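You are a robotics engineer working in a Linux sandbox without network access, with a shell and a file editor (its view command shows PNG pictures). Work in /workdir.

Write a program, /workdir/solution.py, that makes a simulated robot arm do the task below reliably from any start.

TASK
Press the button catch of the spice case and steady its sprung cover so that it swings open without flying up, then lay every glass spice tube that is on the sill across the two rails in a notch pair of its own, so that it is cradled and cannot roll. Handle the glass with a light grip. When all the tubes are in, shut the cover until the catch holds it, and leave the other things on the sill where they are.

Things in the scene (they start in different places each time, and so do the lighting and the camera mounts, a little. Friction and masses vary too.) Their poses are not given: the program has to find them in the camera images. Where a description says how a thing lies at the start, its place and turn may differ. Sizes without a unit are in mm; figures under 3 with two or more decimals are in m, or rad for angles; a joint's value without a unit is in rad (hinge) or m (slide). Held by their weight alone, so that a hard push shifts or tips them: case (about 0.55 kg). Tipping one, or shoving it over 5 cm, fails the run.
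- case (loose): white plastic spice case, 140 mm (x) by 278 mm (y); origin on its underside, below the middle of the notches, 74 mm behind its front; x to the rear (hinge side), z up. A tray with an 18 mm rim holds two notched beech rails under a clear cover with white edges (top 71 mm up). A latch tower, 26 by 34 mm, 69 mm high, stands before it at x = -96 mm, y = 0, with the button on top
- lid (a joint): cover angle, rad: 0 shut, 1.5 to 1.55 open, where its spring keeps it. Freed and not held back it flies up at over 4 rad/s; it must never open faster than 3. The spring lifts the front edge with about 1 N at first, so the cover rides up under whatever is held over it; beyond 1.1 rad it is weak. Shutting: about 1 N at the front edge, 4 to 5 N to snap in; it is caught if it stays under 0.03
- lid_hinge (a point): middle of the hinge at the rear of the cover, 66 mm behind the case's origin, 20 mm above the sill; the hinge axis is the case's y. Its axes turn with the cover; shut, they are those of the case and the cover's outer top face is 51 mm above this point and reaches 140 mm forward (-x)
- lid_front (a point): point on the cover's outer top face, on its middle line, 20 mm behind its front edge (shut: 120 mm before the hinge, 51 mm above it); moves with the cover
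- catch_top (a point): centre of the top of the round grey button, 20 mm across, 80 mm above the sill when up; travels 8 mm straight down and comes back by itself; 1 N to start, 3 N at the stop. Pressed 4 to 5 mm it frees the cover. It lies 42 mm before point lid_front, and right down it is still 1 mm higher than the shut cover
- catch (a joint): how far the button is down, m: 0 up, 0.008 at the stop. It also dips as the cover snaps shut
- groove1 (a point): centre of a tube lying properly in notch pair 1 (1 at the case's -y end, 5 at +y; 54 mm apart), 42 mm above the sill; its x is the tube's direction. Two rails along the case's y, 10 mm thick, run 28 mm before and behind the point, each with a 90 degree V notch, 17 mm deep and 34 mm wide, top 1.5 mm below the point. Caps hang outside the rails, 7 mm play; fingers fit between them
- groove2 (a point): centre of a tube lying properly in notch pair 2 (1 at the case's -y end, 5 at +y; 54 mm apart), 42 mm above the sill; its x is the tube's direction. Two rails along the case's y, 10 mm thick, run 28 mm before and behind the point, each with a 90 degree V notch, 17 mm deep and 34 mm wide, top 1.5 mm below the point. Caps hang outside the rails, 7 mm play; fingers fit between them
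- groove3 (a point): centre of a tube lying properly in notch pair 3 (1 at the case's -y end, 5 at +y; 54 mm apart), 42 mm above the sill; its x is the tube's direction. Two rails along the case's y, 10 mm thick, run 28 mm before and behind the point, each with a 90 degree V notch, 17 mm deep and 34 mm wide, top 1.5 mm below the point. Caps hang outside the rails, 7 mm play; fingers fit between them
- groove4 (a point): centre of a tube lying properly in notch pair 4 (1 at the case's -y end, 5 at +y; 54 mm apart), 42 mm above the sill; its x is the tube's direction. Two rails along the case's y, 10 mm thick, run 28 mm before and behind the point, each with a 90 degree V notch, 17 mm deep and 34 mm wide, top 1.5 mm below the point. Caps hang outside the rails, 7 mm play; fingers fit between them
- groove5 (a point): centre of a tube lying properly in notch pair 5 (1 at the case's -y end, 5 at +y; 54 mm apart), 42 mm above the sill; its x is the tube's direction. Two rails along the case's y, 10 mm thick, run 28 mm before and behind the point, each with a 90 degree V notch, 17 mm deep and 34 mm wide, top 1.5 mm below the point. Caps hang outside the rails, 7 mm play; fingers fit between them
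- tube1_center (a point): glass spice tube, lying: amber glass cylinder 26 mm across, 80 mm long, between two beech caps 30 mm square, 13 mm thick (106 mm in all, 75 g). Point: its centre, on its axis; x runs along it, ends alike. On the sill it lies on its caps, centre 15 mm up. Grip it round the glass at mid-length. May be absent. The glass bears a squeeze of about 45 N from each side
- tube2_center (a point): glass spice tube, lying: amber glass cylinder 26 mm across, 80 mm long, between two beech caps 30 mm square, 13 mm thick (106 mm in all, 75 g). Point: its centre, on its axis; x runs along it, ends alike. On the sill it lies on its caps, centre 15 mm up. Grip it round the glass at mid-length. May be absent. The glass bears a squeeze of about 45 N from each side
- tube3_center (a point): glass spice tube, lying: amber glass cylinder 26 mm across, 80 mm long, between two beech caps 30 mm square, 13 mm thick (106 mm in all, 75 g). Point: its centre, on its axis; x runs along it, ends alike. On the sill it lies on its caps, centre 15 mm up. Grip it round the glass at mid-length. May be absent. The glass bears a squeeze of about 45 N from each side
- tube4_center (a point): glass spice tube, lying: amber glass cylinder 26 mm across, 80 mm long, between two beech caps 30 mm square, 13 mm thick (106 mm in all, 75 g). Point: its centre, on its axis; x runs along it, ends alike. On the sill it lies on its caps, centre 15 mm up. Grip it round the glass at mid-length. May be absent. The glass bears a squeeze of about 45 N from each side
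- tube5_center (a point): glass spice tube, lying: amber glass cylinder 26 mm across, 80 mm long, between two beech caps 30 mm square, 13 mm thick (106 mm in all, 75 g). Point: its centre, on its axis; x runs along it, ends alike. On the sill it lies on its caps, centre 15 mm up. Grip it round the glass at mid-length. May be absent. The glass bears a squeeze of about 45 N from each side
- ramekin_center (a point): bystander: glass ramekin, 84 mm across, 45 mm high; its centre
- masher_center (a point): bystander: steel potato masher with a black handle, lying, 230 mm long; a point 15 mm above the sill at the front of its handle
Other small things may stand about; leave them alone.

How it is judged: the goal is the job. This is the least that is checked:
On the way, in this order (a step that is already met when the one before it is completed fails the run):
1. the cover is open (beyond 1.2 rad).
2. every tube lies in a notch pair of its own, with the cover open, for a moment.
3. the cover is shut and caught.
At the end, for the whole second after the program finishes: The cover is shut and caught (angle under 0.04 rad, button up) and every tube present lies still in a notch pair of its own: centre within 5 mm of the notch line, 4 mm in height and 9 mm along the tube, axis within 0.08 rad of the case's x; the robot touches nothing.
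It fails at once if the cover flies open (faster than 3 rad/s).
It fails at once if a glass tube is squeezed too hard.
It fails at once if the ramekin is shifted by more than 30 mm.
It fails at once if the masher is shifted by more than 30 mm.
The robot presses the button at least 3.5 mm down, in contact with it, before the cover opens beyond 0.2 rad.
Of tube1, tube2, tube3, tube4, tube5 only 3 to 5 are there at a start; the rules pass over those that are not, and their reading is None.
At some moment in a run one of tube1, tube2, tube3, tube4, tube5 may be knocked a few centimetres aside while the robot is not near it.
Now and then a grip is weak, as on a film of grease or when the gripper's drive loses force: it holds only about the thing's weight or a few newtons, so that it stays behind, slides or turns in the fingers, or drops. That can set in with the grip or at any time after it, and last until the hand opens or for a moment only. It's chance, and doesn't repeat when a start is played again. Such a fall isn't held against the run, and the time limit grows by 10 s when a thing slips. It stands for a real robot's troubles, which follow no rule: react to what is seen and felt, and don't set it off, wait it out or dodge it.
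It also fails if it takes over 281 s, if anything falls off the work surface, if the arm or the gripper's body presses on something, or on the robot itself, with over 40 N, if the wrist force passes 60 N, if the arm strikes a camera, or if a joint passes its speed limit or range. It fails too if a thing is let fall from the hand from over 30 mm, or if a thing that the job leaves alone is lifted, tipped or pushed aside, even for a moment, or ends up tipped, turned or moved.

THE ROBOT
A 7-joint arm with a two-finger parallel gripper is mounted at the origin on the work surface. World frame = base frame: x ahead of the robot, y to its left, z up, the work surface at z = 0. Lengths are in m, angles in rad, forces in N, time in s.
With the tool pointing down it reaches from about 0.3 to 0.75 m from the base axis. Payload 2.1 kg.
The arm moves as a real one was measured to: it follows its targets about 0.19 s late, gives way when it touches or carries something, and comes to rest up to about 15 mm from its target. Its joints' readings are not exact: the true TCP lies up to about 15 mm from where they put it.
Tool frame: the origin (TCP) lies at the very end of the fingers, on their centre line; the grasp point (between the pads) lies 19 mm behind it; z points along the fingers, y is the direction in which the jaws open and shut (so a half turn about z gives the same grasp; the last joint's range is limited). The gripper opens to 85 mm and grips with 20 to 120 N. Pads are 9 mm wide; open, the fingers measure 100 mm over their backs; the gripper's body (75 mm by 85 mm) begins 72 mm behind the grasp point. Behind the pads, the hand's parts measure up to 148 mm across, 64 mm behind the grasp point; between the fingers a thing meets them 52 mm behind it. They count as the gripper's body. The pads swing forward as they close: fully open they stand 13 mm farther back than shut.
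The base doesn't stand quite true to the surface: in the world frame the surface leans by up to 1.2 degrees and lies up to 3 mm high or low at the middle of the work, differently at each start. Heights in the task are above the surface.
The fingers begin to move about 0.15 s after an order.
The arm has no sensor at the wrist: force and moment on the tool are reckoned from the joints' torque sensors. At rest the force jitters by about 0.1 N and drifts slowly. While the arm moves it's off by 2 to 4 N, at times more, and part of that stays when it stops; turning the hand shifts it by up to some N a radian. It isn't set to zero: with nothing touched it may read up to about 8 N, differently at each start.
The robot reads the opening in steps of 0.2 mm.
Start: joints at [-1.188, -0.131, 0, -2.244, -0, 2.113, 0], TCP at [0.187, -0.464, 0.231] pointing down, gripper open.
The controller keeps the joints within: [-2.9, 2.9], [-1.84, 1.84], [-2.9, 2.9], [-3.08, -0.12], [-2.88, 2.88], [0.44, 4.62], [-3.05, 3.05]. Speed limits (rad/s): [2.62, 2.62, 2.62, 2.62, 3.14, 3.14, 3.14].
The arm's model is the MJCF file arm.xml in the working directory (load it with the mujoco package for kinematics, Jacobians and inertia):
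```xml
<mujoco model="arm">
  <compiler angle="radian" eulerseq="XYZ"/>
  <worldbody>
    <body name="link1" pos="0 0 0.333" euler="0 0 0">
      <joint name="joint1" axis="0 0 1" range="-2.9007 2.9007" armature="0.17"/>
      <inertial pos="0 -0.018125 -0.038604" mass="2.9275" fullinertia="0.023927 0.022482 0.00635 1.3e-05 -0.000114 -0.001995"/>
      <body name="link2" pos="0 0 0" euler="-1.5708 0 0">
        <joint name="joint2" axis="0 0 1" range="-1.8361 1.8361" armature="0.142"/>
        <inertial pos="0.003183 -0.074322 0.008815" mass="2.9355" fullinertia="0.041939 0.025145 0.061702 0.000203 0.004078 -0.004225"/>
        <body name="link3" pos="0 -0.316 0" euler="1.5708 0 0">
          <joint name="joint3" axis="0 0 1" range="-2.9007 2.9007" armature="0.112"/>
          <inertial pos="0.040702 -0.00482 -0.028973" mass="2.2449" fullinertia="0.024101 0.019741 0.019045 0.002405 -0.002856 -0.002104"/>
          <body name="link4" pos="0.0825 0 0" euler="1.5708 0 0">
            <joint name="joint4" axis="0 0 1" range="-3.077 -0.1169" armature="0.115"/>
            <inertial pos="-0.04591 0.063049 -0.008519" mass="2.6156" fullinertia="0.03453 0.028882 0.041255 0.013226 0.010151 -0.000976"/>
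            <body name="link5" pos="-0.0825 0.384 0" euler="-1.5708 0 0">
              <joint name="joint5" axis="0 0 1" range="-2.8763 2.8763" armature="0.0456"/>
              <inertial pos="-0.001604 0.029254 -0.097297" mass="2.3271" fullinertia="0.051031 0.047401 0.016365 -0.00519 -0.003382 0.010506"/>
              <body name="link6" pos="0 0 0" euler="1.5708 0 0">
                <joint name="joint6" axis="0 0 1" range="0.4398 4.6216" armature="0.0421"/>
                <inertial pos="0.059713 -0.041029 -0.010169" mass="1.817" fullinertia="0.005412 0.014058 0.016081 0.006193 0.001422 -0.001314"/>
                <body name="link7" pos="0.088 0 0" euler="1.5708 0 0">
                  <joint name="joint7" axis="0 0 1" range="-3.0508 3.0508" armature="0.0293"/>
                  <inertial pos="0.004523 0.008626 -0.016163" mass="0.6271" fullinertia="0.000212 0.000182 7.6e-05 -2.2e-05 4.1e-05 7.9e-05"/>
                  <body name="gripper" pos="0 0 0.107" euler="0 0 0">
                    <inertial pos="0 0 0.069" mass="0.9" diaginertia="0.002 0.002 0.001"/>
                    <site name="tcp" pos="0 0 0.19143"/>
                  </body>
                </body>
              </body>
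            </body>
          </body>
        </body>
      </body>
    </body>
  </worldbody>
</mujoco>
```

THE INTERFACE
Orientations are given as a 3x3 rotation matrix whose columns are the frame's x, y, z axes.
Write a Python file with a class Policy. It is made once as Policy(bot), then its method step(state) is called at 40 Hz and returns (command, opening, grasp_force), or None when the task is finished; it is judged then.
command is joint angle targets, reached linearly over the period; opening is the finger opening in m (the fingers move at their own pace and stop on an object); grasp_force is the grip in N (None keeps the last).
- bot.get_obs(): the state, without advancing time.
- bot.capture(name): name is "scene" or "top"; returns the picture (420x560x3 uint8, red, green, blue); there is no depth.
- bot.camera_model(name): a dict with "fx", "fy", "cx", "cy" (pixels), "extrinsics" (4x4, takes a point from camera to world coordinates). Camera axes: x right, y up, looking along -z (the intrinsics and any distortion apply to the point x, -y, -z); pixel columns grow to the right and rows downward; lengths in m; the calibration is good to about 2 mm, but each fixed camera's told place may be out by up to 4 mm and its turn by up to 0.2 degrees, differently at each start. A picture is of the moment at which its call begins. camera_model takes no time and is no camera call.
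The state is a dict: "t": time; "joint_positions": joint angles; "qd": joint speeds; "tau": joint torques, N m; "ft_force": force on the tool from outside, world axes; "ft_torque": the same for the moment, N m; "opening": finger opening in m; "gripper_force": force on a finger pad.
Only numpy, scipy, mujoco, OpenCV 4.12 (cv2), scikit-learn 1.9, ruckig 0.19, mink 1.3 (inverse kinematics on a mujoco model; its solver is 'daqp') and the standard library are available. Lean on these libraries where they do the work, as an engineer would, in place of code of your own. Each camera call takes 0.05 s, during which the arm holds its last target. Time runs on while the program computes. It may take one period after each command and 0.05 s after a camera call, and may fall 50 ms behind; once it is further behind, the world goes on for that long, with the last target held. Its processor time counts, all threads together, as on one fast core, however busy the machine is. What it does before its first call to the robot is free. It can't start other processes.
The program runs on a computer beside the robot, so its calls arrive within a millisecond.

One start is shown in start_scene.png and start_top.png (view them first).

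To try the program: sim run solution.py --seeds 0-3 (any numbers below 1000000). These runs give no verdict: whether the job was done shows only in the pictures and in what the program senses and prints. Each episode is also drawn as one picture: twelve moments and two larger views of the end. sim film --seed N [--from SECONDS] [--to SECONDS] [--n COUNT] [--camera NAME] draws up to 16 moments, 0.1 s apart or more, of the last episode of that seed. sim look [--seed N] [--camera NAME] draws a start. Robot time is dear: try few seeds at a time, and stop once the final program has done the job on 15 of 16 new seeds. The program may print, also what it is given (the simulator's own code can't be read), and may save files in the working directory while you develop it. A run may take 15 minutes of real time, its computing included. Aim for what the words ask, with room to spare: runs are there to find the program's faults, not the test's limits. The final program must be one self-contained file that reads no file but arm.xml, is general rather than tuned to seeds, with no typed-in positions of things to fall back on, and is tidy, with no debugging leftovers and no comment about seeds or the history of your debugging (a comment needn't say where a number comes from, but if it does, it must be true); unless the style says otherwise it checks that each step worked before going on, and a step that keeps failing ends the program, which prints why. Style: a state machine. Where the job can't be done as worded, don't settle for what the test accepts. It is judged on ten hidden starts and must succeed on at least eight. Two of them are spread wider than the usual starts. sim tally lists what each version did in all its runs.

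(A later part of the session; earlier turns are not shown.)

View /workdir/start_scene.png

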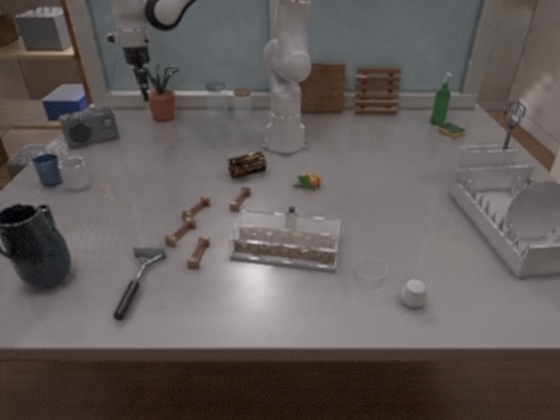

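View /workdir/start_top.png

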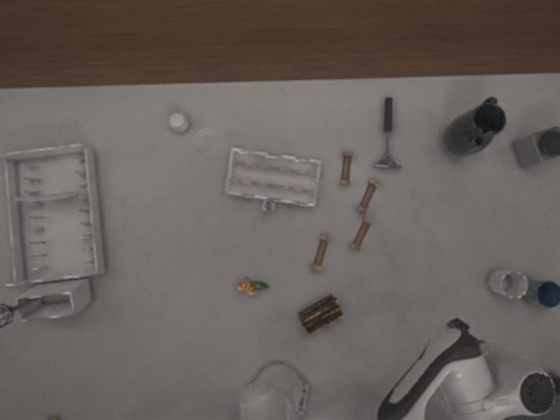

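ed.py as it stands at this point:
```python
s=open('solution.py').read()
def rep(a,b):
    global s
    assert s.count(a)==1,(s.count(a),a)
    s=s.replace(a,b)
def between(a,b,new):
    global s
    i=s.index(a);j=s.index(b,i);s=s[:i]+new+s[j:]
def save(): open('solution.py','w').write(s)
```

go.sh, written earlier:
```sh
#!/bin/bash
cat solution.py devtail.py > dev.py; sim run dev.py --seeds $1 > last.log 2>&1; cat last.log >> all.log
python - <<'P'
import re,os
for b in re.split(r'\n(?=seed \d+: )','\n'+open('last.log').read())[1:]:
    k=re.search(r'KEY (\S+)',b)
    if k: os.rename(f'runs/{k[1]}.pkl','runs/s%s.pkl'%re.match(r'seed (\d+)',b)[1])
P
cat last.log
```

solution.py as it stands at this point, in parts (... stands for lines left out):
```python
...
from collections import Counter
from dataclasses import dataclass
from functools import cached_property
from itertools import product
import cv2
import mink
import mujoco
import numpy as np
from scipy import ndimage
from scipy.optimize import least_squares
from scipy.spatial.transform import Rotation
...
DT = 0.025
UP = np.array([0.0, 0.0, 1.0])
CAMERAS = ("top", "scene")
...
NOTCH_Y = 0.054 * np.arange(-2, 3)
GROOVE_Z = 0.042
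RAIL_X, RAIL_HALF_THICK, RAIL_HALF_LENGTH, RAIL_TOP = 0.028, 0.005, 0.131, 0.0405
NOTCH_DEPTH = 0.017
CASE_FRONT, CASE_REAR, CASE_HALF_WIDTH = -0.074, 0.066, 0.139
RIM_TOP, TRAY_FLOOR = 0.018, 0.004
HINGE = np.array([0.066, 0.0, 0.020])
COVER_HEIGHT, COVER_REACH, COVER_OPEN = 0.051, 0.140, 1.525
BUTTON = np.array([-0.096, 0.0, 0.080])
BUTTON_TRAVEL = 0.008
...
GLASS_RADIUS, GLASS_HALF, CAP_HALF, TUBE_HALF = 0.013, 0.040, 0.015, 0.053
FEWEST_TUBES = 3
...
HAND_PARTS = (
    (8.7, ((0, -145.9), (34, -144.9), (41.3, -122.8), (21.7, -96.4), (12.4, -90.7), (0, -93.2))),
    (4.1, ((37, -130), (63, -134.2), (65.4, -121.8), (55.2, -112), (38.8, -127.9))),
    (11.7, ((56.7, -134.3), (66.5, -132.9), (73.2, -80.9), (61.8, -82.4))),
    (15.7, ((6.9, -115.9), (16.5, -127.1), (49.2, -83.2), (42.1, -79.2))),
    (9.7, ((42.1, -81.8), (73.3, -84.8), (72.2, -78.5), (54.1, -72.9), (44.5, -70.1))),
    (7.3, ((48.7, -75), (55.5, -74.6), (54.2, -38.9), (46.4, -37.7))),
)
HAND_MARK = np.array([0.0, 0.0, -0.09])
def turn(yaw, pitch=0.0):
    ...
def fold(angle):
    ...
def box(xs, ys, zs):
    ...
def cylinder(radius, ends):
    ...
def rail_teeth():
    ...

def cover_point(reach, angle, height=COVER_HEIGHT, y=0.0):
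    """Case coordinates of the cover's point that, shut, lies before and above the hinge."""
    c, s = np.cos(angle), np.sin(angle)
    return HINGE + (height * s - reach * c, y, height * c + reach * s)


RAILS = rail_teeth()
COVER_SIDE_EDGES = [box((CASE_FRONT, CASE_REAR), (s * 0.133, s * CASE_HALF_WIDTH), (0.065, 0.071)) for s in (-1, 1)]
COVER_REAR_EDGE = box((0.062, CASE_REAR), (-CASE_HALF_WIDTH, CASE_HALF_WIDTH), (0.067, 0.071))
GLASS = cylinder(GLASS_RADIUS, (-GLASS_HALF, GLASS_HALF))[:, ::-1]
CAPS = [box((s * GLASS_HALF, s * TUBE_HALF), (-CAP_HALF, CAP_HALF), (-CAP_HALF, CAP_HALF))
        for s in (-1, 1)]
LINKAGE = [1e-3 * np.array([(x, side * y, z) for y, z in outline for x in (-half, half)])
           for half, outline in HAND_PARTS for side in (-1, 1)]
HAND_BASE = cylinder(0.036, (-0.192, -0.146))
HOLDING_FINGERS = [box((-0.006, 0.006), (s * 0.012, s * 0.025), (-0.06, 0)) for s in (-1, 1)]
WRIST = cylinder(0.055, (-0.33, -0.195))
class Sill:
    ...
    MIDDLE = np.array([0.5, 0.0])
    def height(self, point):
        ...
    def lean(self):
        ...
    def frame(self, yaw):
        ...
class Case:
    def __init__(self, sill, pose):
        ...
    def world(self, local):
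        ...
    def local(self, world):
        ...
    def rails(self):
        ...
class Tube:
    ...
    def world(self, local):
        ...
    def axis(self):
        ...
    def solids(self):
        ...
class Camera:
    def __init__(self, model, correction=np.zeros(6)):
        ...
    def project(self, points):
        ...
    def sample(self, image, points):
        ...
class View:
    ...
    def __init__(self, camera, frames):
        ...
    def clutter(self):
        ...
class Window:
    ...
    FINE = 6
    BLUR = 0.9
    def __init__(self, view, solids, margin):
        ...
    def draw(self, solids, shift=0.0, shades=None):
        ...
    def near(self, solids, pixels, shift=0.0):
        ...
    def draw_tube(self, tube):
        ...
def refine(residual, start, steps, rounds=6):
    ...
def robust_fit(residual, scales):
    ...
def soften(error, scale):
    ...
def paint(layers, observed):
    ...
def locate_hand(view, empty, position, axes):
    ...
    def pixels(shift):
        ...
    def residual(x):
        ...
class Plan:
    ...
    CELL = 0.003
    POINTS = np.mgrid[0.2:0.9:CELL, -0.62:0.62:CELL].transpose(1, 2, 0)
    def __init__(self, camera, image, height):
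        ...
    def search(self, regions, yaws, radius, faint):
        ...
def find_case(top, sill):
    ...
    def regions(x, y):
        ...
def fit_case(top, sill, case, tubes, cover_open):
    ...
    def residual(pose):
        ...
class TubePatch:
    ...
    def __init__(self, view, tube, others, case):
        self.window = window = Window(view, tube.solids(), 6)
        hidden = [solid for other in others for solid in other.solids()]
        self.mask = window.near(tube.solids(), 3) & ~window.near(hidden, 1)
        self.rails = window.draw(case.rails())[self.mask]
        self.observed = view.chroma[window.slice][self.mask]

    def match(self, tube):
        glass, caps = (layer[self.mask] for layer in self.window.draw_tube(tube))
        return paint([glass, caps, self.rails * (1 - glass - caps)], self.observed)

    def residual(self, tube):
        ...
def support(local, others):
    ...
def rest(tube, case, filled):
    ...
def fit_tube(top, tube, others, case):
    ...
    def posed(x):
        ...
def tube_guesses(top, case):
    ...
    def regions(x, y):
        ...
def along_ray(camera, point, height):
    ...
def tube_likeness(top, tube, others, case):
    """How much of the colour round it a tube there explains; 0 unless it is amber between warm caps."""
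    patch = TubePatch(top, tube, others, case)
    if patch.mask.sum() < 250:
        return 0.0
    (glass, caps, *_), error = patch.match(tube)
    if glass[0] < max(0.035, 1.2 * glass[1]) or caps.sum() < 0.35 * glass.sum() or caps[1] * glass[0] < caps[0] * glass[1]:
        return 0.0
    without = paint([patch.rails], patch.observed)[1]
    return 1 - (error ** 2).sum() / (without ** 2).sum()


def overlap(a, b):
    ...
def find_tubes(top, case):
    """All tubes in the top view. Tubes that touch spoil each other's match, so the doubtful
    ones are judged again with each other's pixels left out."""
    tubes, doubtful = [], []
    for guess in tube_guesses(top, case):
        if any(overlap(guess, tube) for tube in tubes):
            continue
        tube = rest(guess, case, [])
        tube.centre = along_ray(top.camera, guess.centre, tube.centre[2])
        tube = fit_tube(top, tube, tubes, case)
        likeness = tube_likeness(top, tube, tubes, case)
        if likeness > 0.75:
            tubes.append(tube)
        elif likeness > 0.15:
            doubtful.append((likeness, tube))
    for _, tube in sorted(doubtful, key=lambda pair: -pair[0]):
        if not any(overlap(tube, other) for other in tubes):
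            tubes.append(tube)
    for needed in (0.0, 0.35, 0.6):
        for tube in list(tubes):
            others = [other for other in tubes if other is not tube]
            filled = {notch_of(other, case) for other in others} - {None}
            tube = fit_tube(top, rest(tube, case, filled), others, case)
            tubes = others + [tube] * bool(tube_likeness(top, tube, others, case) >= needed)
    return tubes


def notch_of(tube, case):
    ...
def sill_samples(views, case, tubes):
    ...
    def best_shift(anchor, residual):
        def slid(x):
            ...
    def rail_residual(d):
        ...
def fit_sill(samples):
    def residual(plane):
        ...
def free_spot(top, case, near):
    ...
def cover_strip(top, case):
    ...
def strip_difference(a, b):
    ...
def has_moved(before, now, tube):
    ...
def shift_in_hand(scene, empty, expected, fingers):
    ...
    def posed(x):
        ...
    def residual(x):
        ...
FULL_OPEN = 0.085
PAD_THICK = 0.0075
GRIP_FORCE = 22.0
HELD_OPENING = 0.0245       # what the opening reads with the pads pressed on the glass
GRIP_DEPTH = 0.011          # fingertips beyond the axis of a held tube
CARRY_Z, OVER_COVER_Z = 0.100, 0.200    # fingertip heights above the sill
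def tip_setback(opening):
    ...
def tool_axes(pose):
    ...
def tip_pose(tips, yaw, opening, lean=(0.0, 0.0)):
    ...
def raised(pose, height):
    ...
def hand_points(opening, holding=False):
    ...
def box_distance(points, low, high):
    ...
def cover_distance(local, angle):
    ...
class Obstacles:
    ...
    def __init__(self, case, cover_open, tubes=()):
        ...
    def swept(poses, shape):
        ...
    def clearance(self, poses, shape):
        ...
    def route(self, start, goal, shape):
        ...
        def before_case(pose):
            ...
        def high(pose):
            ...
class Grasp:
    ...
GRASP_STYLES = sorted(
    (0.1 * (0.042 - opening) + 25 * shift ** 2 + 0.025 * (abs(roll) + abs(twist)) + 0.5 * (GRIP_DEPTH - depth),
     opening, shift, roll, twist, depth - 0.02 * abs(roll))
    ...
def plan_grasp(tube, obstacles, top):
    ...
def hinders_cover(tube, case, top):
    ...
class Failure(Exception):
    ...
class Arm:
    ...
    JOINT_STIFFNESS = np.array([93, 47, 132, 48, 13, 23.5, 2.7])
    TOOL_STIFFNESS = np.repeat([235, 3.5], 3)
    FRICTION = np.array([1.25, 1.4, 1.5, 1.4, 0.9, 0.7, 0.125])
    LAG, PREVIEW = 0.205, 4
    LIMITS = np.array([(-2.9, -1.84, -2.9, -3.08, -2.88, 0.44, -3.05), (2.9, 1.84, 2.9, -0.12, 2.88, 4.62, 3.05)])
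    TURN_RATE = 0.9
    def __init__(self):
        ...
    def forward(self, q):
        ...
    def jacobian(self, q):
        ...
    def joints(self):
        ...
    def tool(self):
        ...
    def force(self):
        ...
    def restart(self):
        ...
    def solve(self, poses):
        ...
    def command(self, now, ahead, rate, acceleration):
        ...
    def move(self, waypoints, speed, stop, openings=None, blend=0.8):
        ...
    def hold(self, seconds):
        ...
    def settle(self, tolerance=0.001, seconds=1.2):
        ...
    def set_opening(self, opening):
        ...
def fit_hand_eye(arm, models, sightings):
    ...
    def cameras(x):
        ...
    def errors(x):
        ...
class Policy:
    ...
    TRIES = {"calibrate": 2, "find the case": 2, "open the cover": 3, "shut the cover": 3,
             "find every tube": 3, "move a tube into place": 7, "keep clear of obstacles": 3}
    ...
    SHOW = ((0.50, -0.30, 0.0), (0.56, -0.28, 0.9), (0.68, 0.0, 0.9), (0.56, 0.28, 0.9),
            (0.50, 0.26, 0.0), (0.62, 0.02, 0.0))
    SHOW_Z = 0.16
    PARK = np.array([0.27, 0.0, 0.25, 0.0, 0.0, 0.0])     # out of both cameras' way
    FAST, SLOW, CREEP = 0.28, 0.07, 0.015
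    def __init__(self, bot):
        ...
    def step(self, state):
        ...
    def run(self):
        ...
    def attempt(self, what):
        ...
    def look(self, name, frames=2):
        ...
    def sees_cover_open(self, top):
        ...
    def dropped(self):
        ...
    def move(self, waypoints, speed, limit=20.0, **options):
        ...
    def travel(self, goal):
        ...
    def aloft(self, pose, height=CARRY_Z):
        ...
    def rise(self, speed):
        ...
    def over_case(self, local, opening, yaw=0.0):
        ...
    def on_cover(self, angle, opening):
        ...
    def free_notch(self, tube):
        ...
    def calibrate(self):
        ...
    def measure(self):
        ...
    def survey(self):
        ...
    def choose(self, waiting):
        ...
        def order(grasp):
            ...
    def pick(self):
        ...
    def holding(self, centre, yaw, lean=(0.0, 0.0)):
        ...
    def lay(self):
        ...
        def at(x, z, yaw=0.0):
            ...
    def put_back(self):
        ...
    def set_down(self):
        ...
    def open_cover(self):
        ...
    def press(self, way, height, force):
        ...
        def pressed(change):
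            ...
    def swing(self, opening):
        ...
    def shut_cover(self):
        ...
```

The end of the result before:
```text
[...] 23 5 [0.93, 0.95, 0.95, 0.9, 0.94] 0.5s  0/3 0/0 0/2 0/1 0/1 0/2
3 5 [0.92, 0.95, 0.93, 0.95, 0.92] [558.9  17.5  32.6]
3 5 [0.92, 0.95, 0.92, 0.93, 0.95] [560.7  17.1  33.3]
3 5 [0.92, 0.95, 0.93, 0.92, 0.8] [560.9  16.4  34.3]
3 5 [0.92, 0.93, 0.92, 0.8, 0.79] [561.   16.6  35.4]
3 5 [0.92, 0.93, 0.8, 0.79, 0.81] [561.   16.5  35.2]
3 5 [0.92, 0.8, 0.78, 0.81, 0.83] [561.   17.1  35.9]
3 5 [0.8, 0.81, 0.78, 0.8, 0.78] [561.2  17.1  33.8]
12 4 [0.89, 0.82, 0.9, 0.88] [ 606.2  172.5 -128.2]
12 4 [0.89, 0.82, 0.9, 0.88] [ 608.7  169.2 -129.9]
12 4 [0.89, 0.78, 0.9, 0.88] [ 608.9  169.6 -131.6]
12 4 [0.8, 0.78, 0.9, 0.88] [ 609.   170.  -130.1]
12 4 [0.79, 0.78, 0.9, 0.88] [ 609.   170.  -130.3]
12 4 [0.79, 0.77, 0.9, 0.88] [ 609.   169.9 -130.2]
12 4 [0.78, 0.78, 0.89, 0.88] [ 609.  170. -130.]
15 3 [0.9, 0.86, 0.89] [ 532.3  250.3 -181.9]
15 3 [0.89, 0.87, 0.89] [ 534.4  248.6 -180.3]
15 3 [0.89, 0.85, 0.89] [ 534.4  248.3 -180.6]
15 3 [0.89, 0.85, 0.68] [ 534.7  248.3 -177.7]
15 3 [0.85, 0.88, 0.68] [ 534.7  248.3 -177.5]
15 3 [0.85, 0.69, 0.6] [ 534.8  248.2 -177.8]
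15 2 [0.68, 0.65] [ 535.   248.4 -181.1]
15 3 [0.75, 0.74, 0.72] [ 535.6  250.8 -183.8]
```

```bash
cd /workdir; cat > e3.py <<'E'
from ed import *
rep("        self.observed = view.chroma","        self.tray = window.draw([case.world(TRAY)])[self.mask]\n        self.observed = view.chroma")
rep("return paint([glass, caps, self.rails * (1 - glass - caps)], self.observed)","bare = 1 - glass - caps\n        return paint([glass, caps, self.rails * bare, self.tray * bare], self.observed)")
rep("paint([patch.rails], patch.observed)","paint([patch.rails, patch.tray], patch.observed)")
rep("RAILS = rail_teeth()\n","RAILS = rail_teeth()\nTRAY = box((CASE_FRONT, CASE_REAR), (-CASE_HALF_WIDTH, CASE_HALF_WIDTH), (0, RIM_TOP))\n")
rep("(0.0, 0.35, 0.6)","(0.0, 0.3, 0.48)")
rep("likeness > 0.75","likeness > 0.7")
save()
E
python e3.py; OMP_NUM_THREADS=1 OPENBLAS_NUM_THREADS=1 python t3.py | tail -46 | cut -c1-90; ./go.sh 12,15,5,1
```

```text
0 5 [0.93, 0.92, 0.92, 0.94, 0.93] 0.5s  0/1 0/1 0/1 0/0 0/1 0/1
1 5 [0.88, 0.87, 0.87, 0.88, 0.87] 0.7s  0/1 0/2 0/1 0/1 0/2 0/1
2 5 [0.93, 0.93, 0.94, 0.94, 0.95] 0.6s  0/1 0/1 0/2 0/1 0/3 0/0
3 5 [0.92, 0.93, 0.95, 0.95, 0.92] 0.6s  0/2 0/1 0/1 0/1 0/1 0/2
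4 5 [0.93, 0.94, 0.94, 0.94, 0.91] 0.6s  0/3 0/3 0/1 0/1 0/1 0/1
5 5 [0.9, 0.86, 0.88, 0.91, 0.91] 0.6s  0/0 0/1 0/1 0/1 0/2 0/1
6 3 [0.94, 0.95, 0.95] 0.5s  0/1 0/0 0/0 0/1 0/2 0/0
7 3 [0.93, 0.94, 0.93] 0.5s  0/1 0/0 0/0 0/1 0/1 0/1
8 4 [0.94, 0.96, 0.95, 0.96] 0.6s  0/1 0/1 0/1 0/1 0/0 0/0
9 3 [0.96, 0.96, 0.95] 0.5s  0/0 0/1 0/0 0/2 0/3 0/1
10 3 [0.94, 0.92, 0.95] 0.5s  0/0 0/1 0/2 0/1 0/3 0/0
11 4 [0.94, 0.95, 0.96, 0.93] 0.6s  0/1 0/2 0/0 0/1 0/0 0/0
12 4 [0.88, 0.89, 0.89, 0.82] 0.6s  0/1 0/2 0/4 0/2 0/0 0/2
13 4 [0.91, 0.9, 0.92, 0.9] 0.6s  0/1 0/1 0/1 0/1 0/2 0/1
14 3 [0.95, 0.95, 0.94] 0.6s  0/2 0/2 0/1 0/1 0/2 0/2
15 3 [0.88, 0.87, 0.9] 0.6s  0/0 0/1 0/1 0/0 0/4 0/1
16 5 [0.9, 0.88, 0.89, 0.89, 0.86] 0.6s  0/1 0/1 0/1 0/1 0/1 0/1
17 4 [0.96, 0.94, 0.96, 0.95] 0.5s  0/1 0/0 0/4 0/1 0/0 0/1
18 5 [0.95, 0.94, 0.95, 0.95, 0.96] 0.6s  0/3 0/0 0/0 0/1 0/1 0/2
19 4 [0.95, 0.94, 0.95, 0.95] 0.5s  0/1 0/1 0/2 -1/97 0/2 0/1
20 5 [0.94, 0.95, 0.97, 0.96, 0.96] 0.6s  0/1 0/2 0/0 0/2 0/0 0/0
21 3 [0.94, 0.93, 0.95] 0.5s  0/0 0/1 0/1 0/0 0/1 0/1
22 5 [0.89, 0.84, 0.9, 0.87, 0.89] 0.6s  0/1 0/4 0/0 0/1 0/1 0/1
23 5 [0.93, 0.95, 0.95, 0.9, 0.94] 0.7s  0/3 0/0 0/2 0/1 0/1 0/2
3 5 [0.92, 0.95, 0.93, 0.95, 0.92] [558.9  17.5  32.6]
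3 5 [0.92, 0.95, 0.92, 0.93, 0.95] [560.7  17.1  33.3]
3 5 [0.92, 0.95, 0.93, 0.92, 0.79] [560.9  16.4  34.3]
3 5 [0.92, 0.93, 0.92, 0.79, 0.78] [561.   16.6  35.4]
3 5 [0.92, 0.93, 0.79, 0.78, 0.81] [561.   16.5  35.2]
3 5 [0.92, 0.79, 0.78, 0.8, 0.81] [561.   17.1  35.9]
3 5 [0.78, 0.79, 0.77, 0.8, 0.78] [561.1  17.2  33.6]
12 4 [0.89, 0.82, 0.9, 0.88] [ 606.2  172.5 -128.2]
12 4 [0.89, 0.82, 0.9, 0.88] [ 608.7  169.2 -129.9]
12 4 [0.89, 0.74, 0.9, 0.88] [ 608.9  169.7 -131.9]
12 4 [0.79, 0.75, 0.9, 0.88] [ 609.   169.9 -130.5]
12 4 [0.78, 0.74, 0.9, 0.88] [ 609.   170.  -130.4]
12 4 [0.79, 0.74, 0.9, 0.88] [ 609.   169.9 -130.2]
12 4 [0.78, 0.75, 0.89, 0.88] [ 609.   170.  -129.9]
15 3 [0.9, 0.86, 0.89] [ 532.3  250.3 -181.9]
15 3 [0.89, 0.87, 0.89] [ 534.4  248.6 -180.3]
15 3 [0.89, 0.86, 0.89] [ 534.4  248.3 -180.6]
15 3 [0.89, 0.86, 0.67] [ 534.7  248.3 -177.6]
15 3 [0.86, 0.88, 0.67] [ 534.7  248.2 -177.4]
15 3 [0.86, 0.68, 0.59] [ 534.8  248.2 -177.8]
15 3 [0.67, 0.59, 0.58] [ 535.   248.3 -179.7]
15 3 [0.74, 0.69, 0.71] [ 535.6  250.8 -183.6]
seed 12: ran (143.36 s, 5.11 s of it while the program computed)
  peaks (forces smoothed over 0.04 s; joint_speed as a share of its limit): {'wrist_N': 12.62, 'joint_speed': 0.6}
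  printed:
         fit_hand_eye (array([ 0.6, 11.1, -1.1, -5.3, 16.4,  6.3,  0. ]), array([0.09, 0.03, 0.14, 0.08, 0.16, 0.06, 0.06, 0.07, 0.04]))
    0.0 calibrate->measure 
         sill_samples (array([  3.4,   6. ,  -4.4, -19.2,   2.7]), array([ -0.5,   0.3,  -0.4, -23.4,   2.7]), array([ 0.0007,  0.0119, -0.0106]))
    13.5 measure->survey 
    15.8 survey->open_cover open=False [0.01] case=[ 0.606   0.1729 -0.129 ] (99 -284 15 -0.51) (-189 184 15 -1.25) (99 -478 15 -1.25) (51 -414 15 -1.29)
         press [0.3 0.3 0.8]
    15.8 open_cover->survey 
    31.1 survey->pick open=True [0.123] case=[ 0.6082  0.1697 -0.1295] (97 -281 15 -0.51) (-192 187 15 -1.25) (96 -475 15 -1.25) (49 -411 15 -1.28)
    34.0 pick->lay clr 164 op 0.042/0.0242 held [  0.4   0.  -10.4] lean [0. 0.]
         shift_in_hand [ 0.0009 -0.0019  0.0251]
    42.5 lay->survey 
    52.4 survey->pick open=True [0.119, 0.031] case=[ 0.6084  0.1699 -0.132 ] (97 -280 15 -0.51) N4[-3.5 1.3 -0.00] (97 -475 15 -1.25) (50 -412 15 -1.28)
    54.8 pick->lay clr 56 op 0.042/0.0242 held [  0.2  -0.  -10.9] lean [0. 0.]
         shift_in_hand [0.001  0.0006 0.0197]
    63.3 lay->survey 
    74.3 survey->pick open=True [0.115, 0.018] case=[ 0.6086  0.1703 -0.1297] N0[-0.9 0.8 0.00] N4[-3.4 1.0 -0.00] (96 -475 15 -1.25) (49 -412 15 -1.28)
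    76.3 pick->lay clr 13 op 0.042/0.0242 held [  0.1  -0.  -11.1] lean [0. 0.]
         shift_in_hand [ 0.0018 -0.0009  0.0118]
    84.8 lay->survey 
    95.8 survey->pick open=True [0.119, 0.017] case=[ 0.6086  0.1703 -0.1299] (98 -475 15 -1.28) N0[-0.8 0.8 -0.00] N4[-3.4 1.0 -0.00] N1[-2.0 0.8 -0.01]
    97.8 pick->lay clr 286 op 0.042/0.0242 held [  0.1  -0.  -10.9] lean [0. 0.]
         shift_in_hand [ 0.0023 -0.0017  0.0271]
    106.4 lay->survey 
    118.3 survey->shut_cover open=True [0.112, 0.022] case=[ 0.6085  0.1702 -0.1316] N0[-0.6 0.9 0.01] N4[-3.5 1.1 -0.00] N1[-1.7 0.9 -0.01] N2[-0.3 0.4 0.00]
         press [ 1.   0.5 -0.5]
    120.5 shut_cover->survey 
    138.9 survey->None open=False [0.047, 0.11] case=[ 0.6085  0.1702 -0.1316] N0[-0.6 0.9 0.01] N4[-3.5 1.1 -0.00] N1[-1.7 0.9 -0.01] N2[-0.3 0.4 0.00]
    Done: 4 tubes lie in their notches and the cover is shut.
    KEY 1.37941
seed 15: ran (128.47 s, 5.22 s of it while the program computed)
  peaks (forces smoothed over 0.04 s; joint_speed as a share of its limit): {'wrist_N': 13.18, 'joint_speed': 0.6}
  printed:
         fit_hand_eye (array([-0.3,  9.1,  0.8, -5.3, 16.7,  5.9,  0. ]), array([0.13, 0.09, 0.04, 0.11, 0.06, 0.05, 0.07, 0.01, 0.06]))
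    0.0 calibrate->measure 
         sill_samples (array([-6. ,  5.8, -3.7,  4.6]), array([ 0.2, -0.3, -0.9,  1.3]), array([-0.0014,  0.0066,  0.0178]))
    13.3 measure->survey 
    15.6 survey->open_cover open=False [0.012] case=[ 0.5323  0.2499 -0.1818] (117 -531 15 1.55) (-146 174 15 1.15) (67 -337 15 0.55)
         press [0.1 0.5 0.3]
    15.6 open_cover->survey 
    31.0 survey->pick open=True [0.192] case=[ 0.5345  0.2483 -0.1804] (114 -531 15 1.55) (-149 176 15 1.16) (64 -336 15 0.55)
    33.9 pick->survey clr 123 op 0.042/0.0420 held None lean [0. 0.]
    37.6 survey->pick open=True [0.17, 0.038] case=[ 0.5345  0.2483 -0.1805] (113 -531 15 1.55) (-84 152 15 1.16) (64 -336 15 0.55)
    40.4 pick->lay clr 101 op 0.042/0.0242 held [  0.1   0.  -10.9] lean [0. 0.]
         shift_in_hand [ 0.0022 -0.0029  0.0225]
    49.5 lay->survey 
    60.2 survey->pick open=True [0.171, 0.012] case=[ 0.5348  0.2487 -0.1785] (112 -531 15 1.55) (-84 151 15 1.15) N0[0.4 1.1 -0.01]
    62.1 pick->lay clr 336 op 0.042/0.0242 held [  0.2   0.  -10.8] lean [0. 0.]
         shift_in_hand [-0.0013 -0.0032  0.0402]
    70.5 lay->survey 
    82.1 survey->pick open=True [0.169, 0.033] case=[ 0.5349  0.2486 -0.1774] (-84 152 15 1.15) N0[0.3 1.4 -0.00] N1[-3.1 0.8 -0.04]
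    84.2 pick->lay clr 13 op 0.042/0.0242 held [-13.9   0.  -11. ] lean [0. 0.]
         shift_in_hand [ 0.0018 -0.0009  0.0426]
    93.0 lay->survey 
    102.9 survey->shut_cover open=True [0.169, 0.019] case=[ 0.535   0.2488 -0.1784] N0[0.4 1.2 -0.00] N4[1.6 0.3 -0.00] N1[-3.1 0.8 -0.03]
         press [ 1.   1.3 -1.1]
    105.4 shut_cover->survey 
    124.0 survey->None open=False [0.024, 0.171] case=[ 0.535   0.2488 -0.1784] N0[0.4 1.2 -0.00] N4[1.6 0.3 -0.00] N1[-3.1 0.8 -0.03]
    Done: 3 tubes lie in their notches and the cover is shut.
    KEY 1.38757
seed 5: ran (187.39 s, 6.47 s of it while the program computed)
  peaks (forces smoothed over 0.04 s; joint_speed as a share of its limit): {'wrist_N': 13.51, 'joint_speed': 0.6}
  printed:
         fit_hand_eye (array([ 0.6, 10.5, -0.1, -5.2, 16.7,  7. ,  0. ]), array([0.03, 0.05, 0.03, 0.13, 0.03, 0.08, 0.03, 0.06, 0.08]))
    0.0 calibrate->measure 
         sill_samples (array([-9.4, -7.8,  5.1, -2.3, -4.1,  5.6]), array([-0.4,  0.1, -0.5, -0.4,  0.5,  2.4]), array([-0.0006, -0.0034,  0.0191]))
    13.4 measure->survey 
    15.8 survey->pick open=False [0.009] case=[ 0.4915  0.1935 -0.0869] (-3 -652 15 -0.26) (69 -571 15 -1.53) (110 160 15 -0.75) (-14 -272 15 0.33) (29 -405 15 1.09)
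    15.8 pick->set_down clr 12 op 0.042/0.0249 held [ 0.2  0.  -7.6] lean [-0.1   0.11]
    27.6 set_down->survey 
    33.3 survey->open_cover open=False [0.012] case=[ 0.4915  0.1935 -0.0871] (-3 -652 15 -0.26) (69 -570 15 -1.53) (-190 172 15 0.01) (-14 -272 15 0.33) (29 -405 15 1.09)
         press [0.3 0.4 0.4]
    37.1 open_cover->survey 
    51.2 survey->pick open=True [0.203] case=[ 0.4933  0.1929 -0.0901] (-3 -652 15 -0.26) (69 -570 15 -1.52) (-193 172 15 0.01) (-15 -271 15 0.33) (29 -405 15 1.10)
    54.0 pick->lay clr 119 op 0.042/0.0249 held [  0.1   0.  -10.8] lean [0. 0.]
         shift_in_hand [-0.001  -0.001   0.0133]
    63.5 lay->survey 
    74.2 survey->pick open=True [0.201, 0.018] case=[ 0.4934  0.193  -0.0905] (-2 -652 15 -0.26) (69 -570 15 -1.52) (-15 -271 15 0.33) (52 -437 15 1.09) N4[-1.5 0.4 -0.01]
    76.5 pick->lay clr 94 op 0.042/0.0242 held [ -0.4  -0.  -11.1] lean [0. 0.]
         shift_in_hand [ 0.0013 -0.0025  0.0351]
    84.3 lay->survey 
    94.7 survey->pick open=True [0.202, 0.012] case=[ 0.4935  0.1929 -0.088 ] (-4 -652 15 -0.26) (68 -570 15 -1.53) (51 -437 15 1.09) N0[0.9 -0.0 -0.01] N4[-1.3 0.6 -0.01]
    96.4 pick->lay clr 57 op 0.042/0.0242 held [  0.1  -0.  -10.8] lean [0. 0.]
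         shift_in_hand [-0.0008 -0.0035  0.0308]
    105.8 lay->survey 
    116.9 survey->pick open=True [0.204, 0.015] case=[ 0.4939  0.1927 -0.0809] (-9 -651 15 -0.26) (63 -570 15 -1.53) N4[-0.9 0.8 -0.02] N0[0.1 0.4 -0.01] N1[-1.9 0.4 -0.02]
    118.7 pick->lay clr 65 op 0.042/0.0242 held [ -0.4   0.  -10.4] lean [ 0. -0.]
         shift_in_hand [ 0.0035 -0.0037 -0.0412]
    127.5 lay->survey 
    139.7 survey->pick open=True [0.195, 0.037] case=[ 0.4943  0.1925 -0.0766] (-12 -651 15 -0.27) N4[-1.3 0.9 -0.02] N0[-0.9 0.5 -0.01] N2[0.7 -0.2 -0.01] N1[-2.9 0.7 -0.02]
    141.6 pick->lay clr 445 op 0.042/0.0242 held [ -0.2  -0.  -10.7] lean [0. 0.]
         shift_in_hand [ 0.0048 -0.004  -0.0348]
    150.4 lay->survey 
    162.7 survey->shut_cover open=True [0.181, 0.038] case=[ 0.4944  0.1926 -0.0767] N3[1.1 0.1 -0.01] N0[-1.0 0.4 -0.01] N4[-1.3 0.7 -0.02] N2[0.6 -0.1 -0.01] N1[-3.1 0.7 -0.02]
         press [ 1.6  1.1 -0.8]
    164.8 shut_cover->survey 
    183.0 survey->None open=False [0.092, 0.207] case=[ 0.4944  0.1926 -0.0767] N3[1.1 0.1 -0.01] N0[-1.0 0.4 -0.01] N4[-1.3 0.7 -0.02] N2[0.6 -0.1 -0.01] N1[-3.1 0.7 -0.02]
    Done: 5 tubes lie in their notches and the cover is shut.
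    KEY 1.37732
seed 1: ran (232.43 s, 10.81 s of it while the program computed)
  peaks (forces smoothed over 0.04 s; joint_speed as a share of its limit): {'wrist_N': 12.58, 'joint_speed': 0.6}
  printed:
         fit_hand_eye (array([-0. , 11.8,  1.3, -5.8, 17.2,  6.3,  0. ]), array([0.09, 0.05, 0.05, 0.09, 0.07, 0.06, 0.07, 0.04, 0.02]))
    0.0 calibrate->measure 
         sill_samples (array([-1.8,  0.1, -1.8,  1.9,  1.1,  1.9]), array([-0.7, -0.4, -0. ,  0.1,  0.1,  1.7]), array([ 0.0009, -0.0175,  0.0001]))
    13.5 measure->survey 
    15.8 survey->pick open=False [0.006] case=[0.538  0.0931 0.1799] (110 193 15 -0.04) (-108 -509 15 0.61) (42 -410 15 -1.47) (-149 -320 15 -0.55) (-93 -230 15 -0.62)
    15.8 pick->set_down clr 25 op 0.042/0.0242 held [ -0.1   0.  -10.3] lean [0. 0.]
    26.1 set_down->survey 
    31.2 survey->open_cover open=False [0.007] case=[0.538  0.0931 0.18  ] (-67 248 15 0.00) (-108 -509 15 0.61) (42 -410 15 -1.47) (-149 -320 15 -0.55) (-93 -230 15 -0.62)
         press [ 0.2 -0.1  0.5]
    35.0 open_cover->survey 
    48.0 survey->pick open=True [0.268] case=[0.5389 0.0925 0.1793] (-68 248 15 -0.00) (-108 -508 15 0.61) (41 -409 15 -1.47) (-170 -254 15 -0.55) (-94 -230 15 -0.62)
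    50.5 pick->lay clr 12 op 0.042/0.0242 held [  0.   0. -11.] lean [0. 0.]
         shift_in_hand [ 0.0012 -0.0021  0.0038]
    59.8 lay->survey 
    69.9 survey->pick open=True [0.268, 0.02] case=[0.5389 0.0925 0.1794] (-68 248 15 -0.00) (-109 -508 15 0.61) (-170 -254 15 -0.55) (41 -409 15 -1.47) N0[-0.7 0.0 -0.00]
    71.8 pick->lay clr 119 op 0.042/0.0242 held [  0.    0.  -10.8] lean [0. 0.]
         shift_in_hand [ 0.     -0.0008 -0.0312]
    81.2 lay->survey 
    91.9 survey->pick open=True [0.265, 0.015] case=[0.5389 0.0925 0.1794] (-170 -254 15 -0.55) (-109 -508 15 0.61) (41 -409 15 -1.47) N0[-0.7 0.0 -0.00]
    93.9 pick->lay clr 121 op 0.042/0.0242 held [ -0.2   0.  -10.9] lean [0. 0.]
         shift_in_hand [-0.0005 -0.0012 -0.018 ]
    103.0 lay->survey 
    113.3 survey->pick open=True [0.262, 0.014] case=[0.5389 0.0923 0.1869] (-112 -507 15 0.60) (38 -409 15 -1.48)
    115.1 pick->lay clr 83 op 0.042/0.0242 held [  0.   -0.  -10.7] lean [0. 0.]
         shift_in_hand [ 0.0018 -0.0024  0.0032]
    123.8 lay->set_down 
    130.0 set_down->survey 
    136.1 survey->pick open=True [0.273, 0.026] case=[0.5393 0.0925 0.1845] (-111 -507 15 0.61) (-123 -249 15 0.00) N1[-0.7 0.1 -0.00] N0[0.1 0.7 0.01]
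    139.6 pick->lay clr 94 op 0.042/0.0242 held [ -0.  -0. -11.] lean [0. 0.]
         shift_in_hand [ 0.0013 -0.0007 -0.0327]
    148.8 lay->survey 
    159.5 survey->pick open=True [0.27, 0.02] case=[0.5385 0.0933 0.1823] (-110 -508 15 0.61) N2[0.2 -1.0 -0.00]
    161.3 pick->lay clr 355 op 0.042/0.0242 held [  0.1   0.  -11. ] lean [0. 0.]
         shift_in_hand [ 0.0018 -0.0018 -0.0012]
    170.0 lay->set_down 
    176.0 set_down->survey 
    182.1 survey->pick open=True [0.269, 0.024] case=[0.5396 0.0922 0.188 ] (-122 -252 15 -0.01) N2[-0.7 0.2 -0.00] N0[0.8 0.8 -0.00] N1[-0.6 0.6 -0.01]
    185.5 pick->lay clr 96 op 0.042/0.0242 held [  0.  -0. -11.] lean [0. 0.]
         shift_in_hand [ 0.0009 -0.001  -0.0621]
    194.7 lay->survey 
    205.4 survey->survey open=True [0.274, 0.012] case=[0.5396 0.0968 0.1877] N0[-0.1 -3.7 0.00] N2[-1.4 -3.6 -0.01]
    207.3 survey->survey open=True [0.275, 0.013] case=[0.539  0.1035 0.1861] 
    207.3 survey->pick open=True [0.276, 0.021] case=[0.5377 0.1188 0.1783] (-2 -135 52 0.01)
    207.3 pick->lay clr 32 op 0.034/0.0238 held [ -7.4   0.  -11.4] lean [0. 0.]
         shift_in_hand [ 0.0007  0.0081 -0.0168]
    216.9 lay->survey 
    227.4 survey->survey open=True [0.274, 0.03] case=[0.5368 0.1222 0.1607] 
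    Stopped in state survey: could not find every tube in 3 tries.
    KEY 1.38851
seed 1 drawn, picture: /workdir/pics/film_37_1.png
seed 5 drawn, picture: /workdir/pics/film_37_5.png
seed 12 drawn, picture: /workdir/pics/film_37_12.png
seed 15 drawn, picture: /workdir/pics/film_37_15.png
4 run
```

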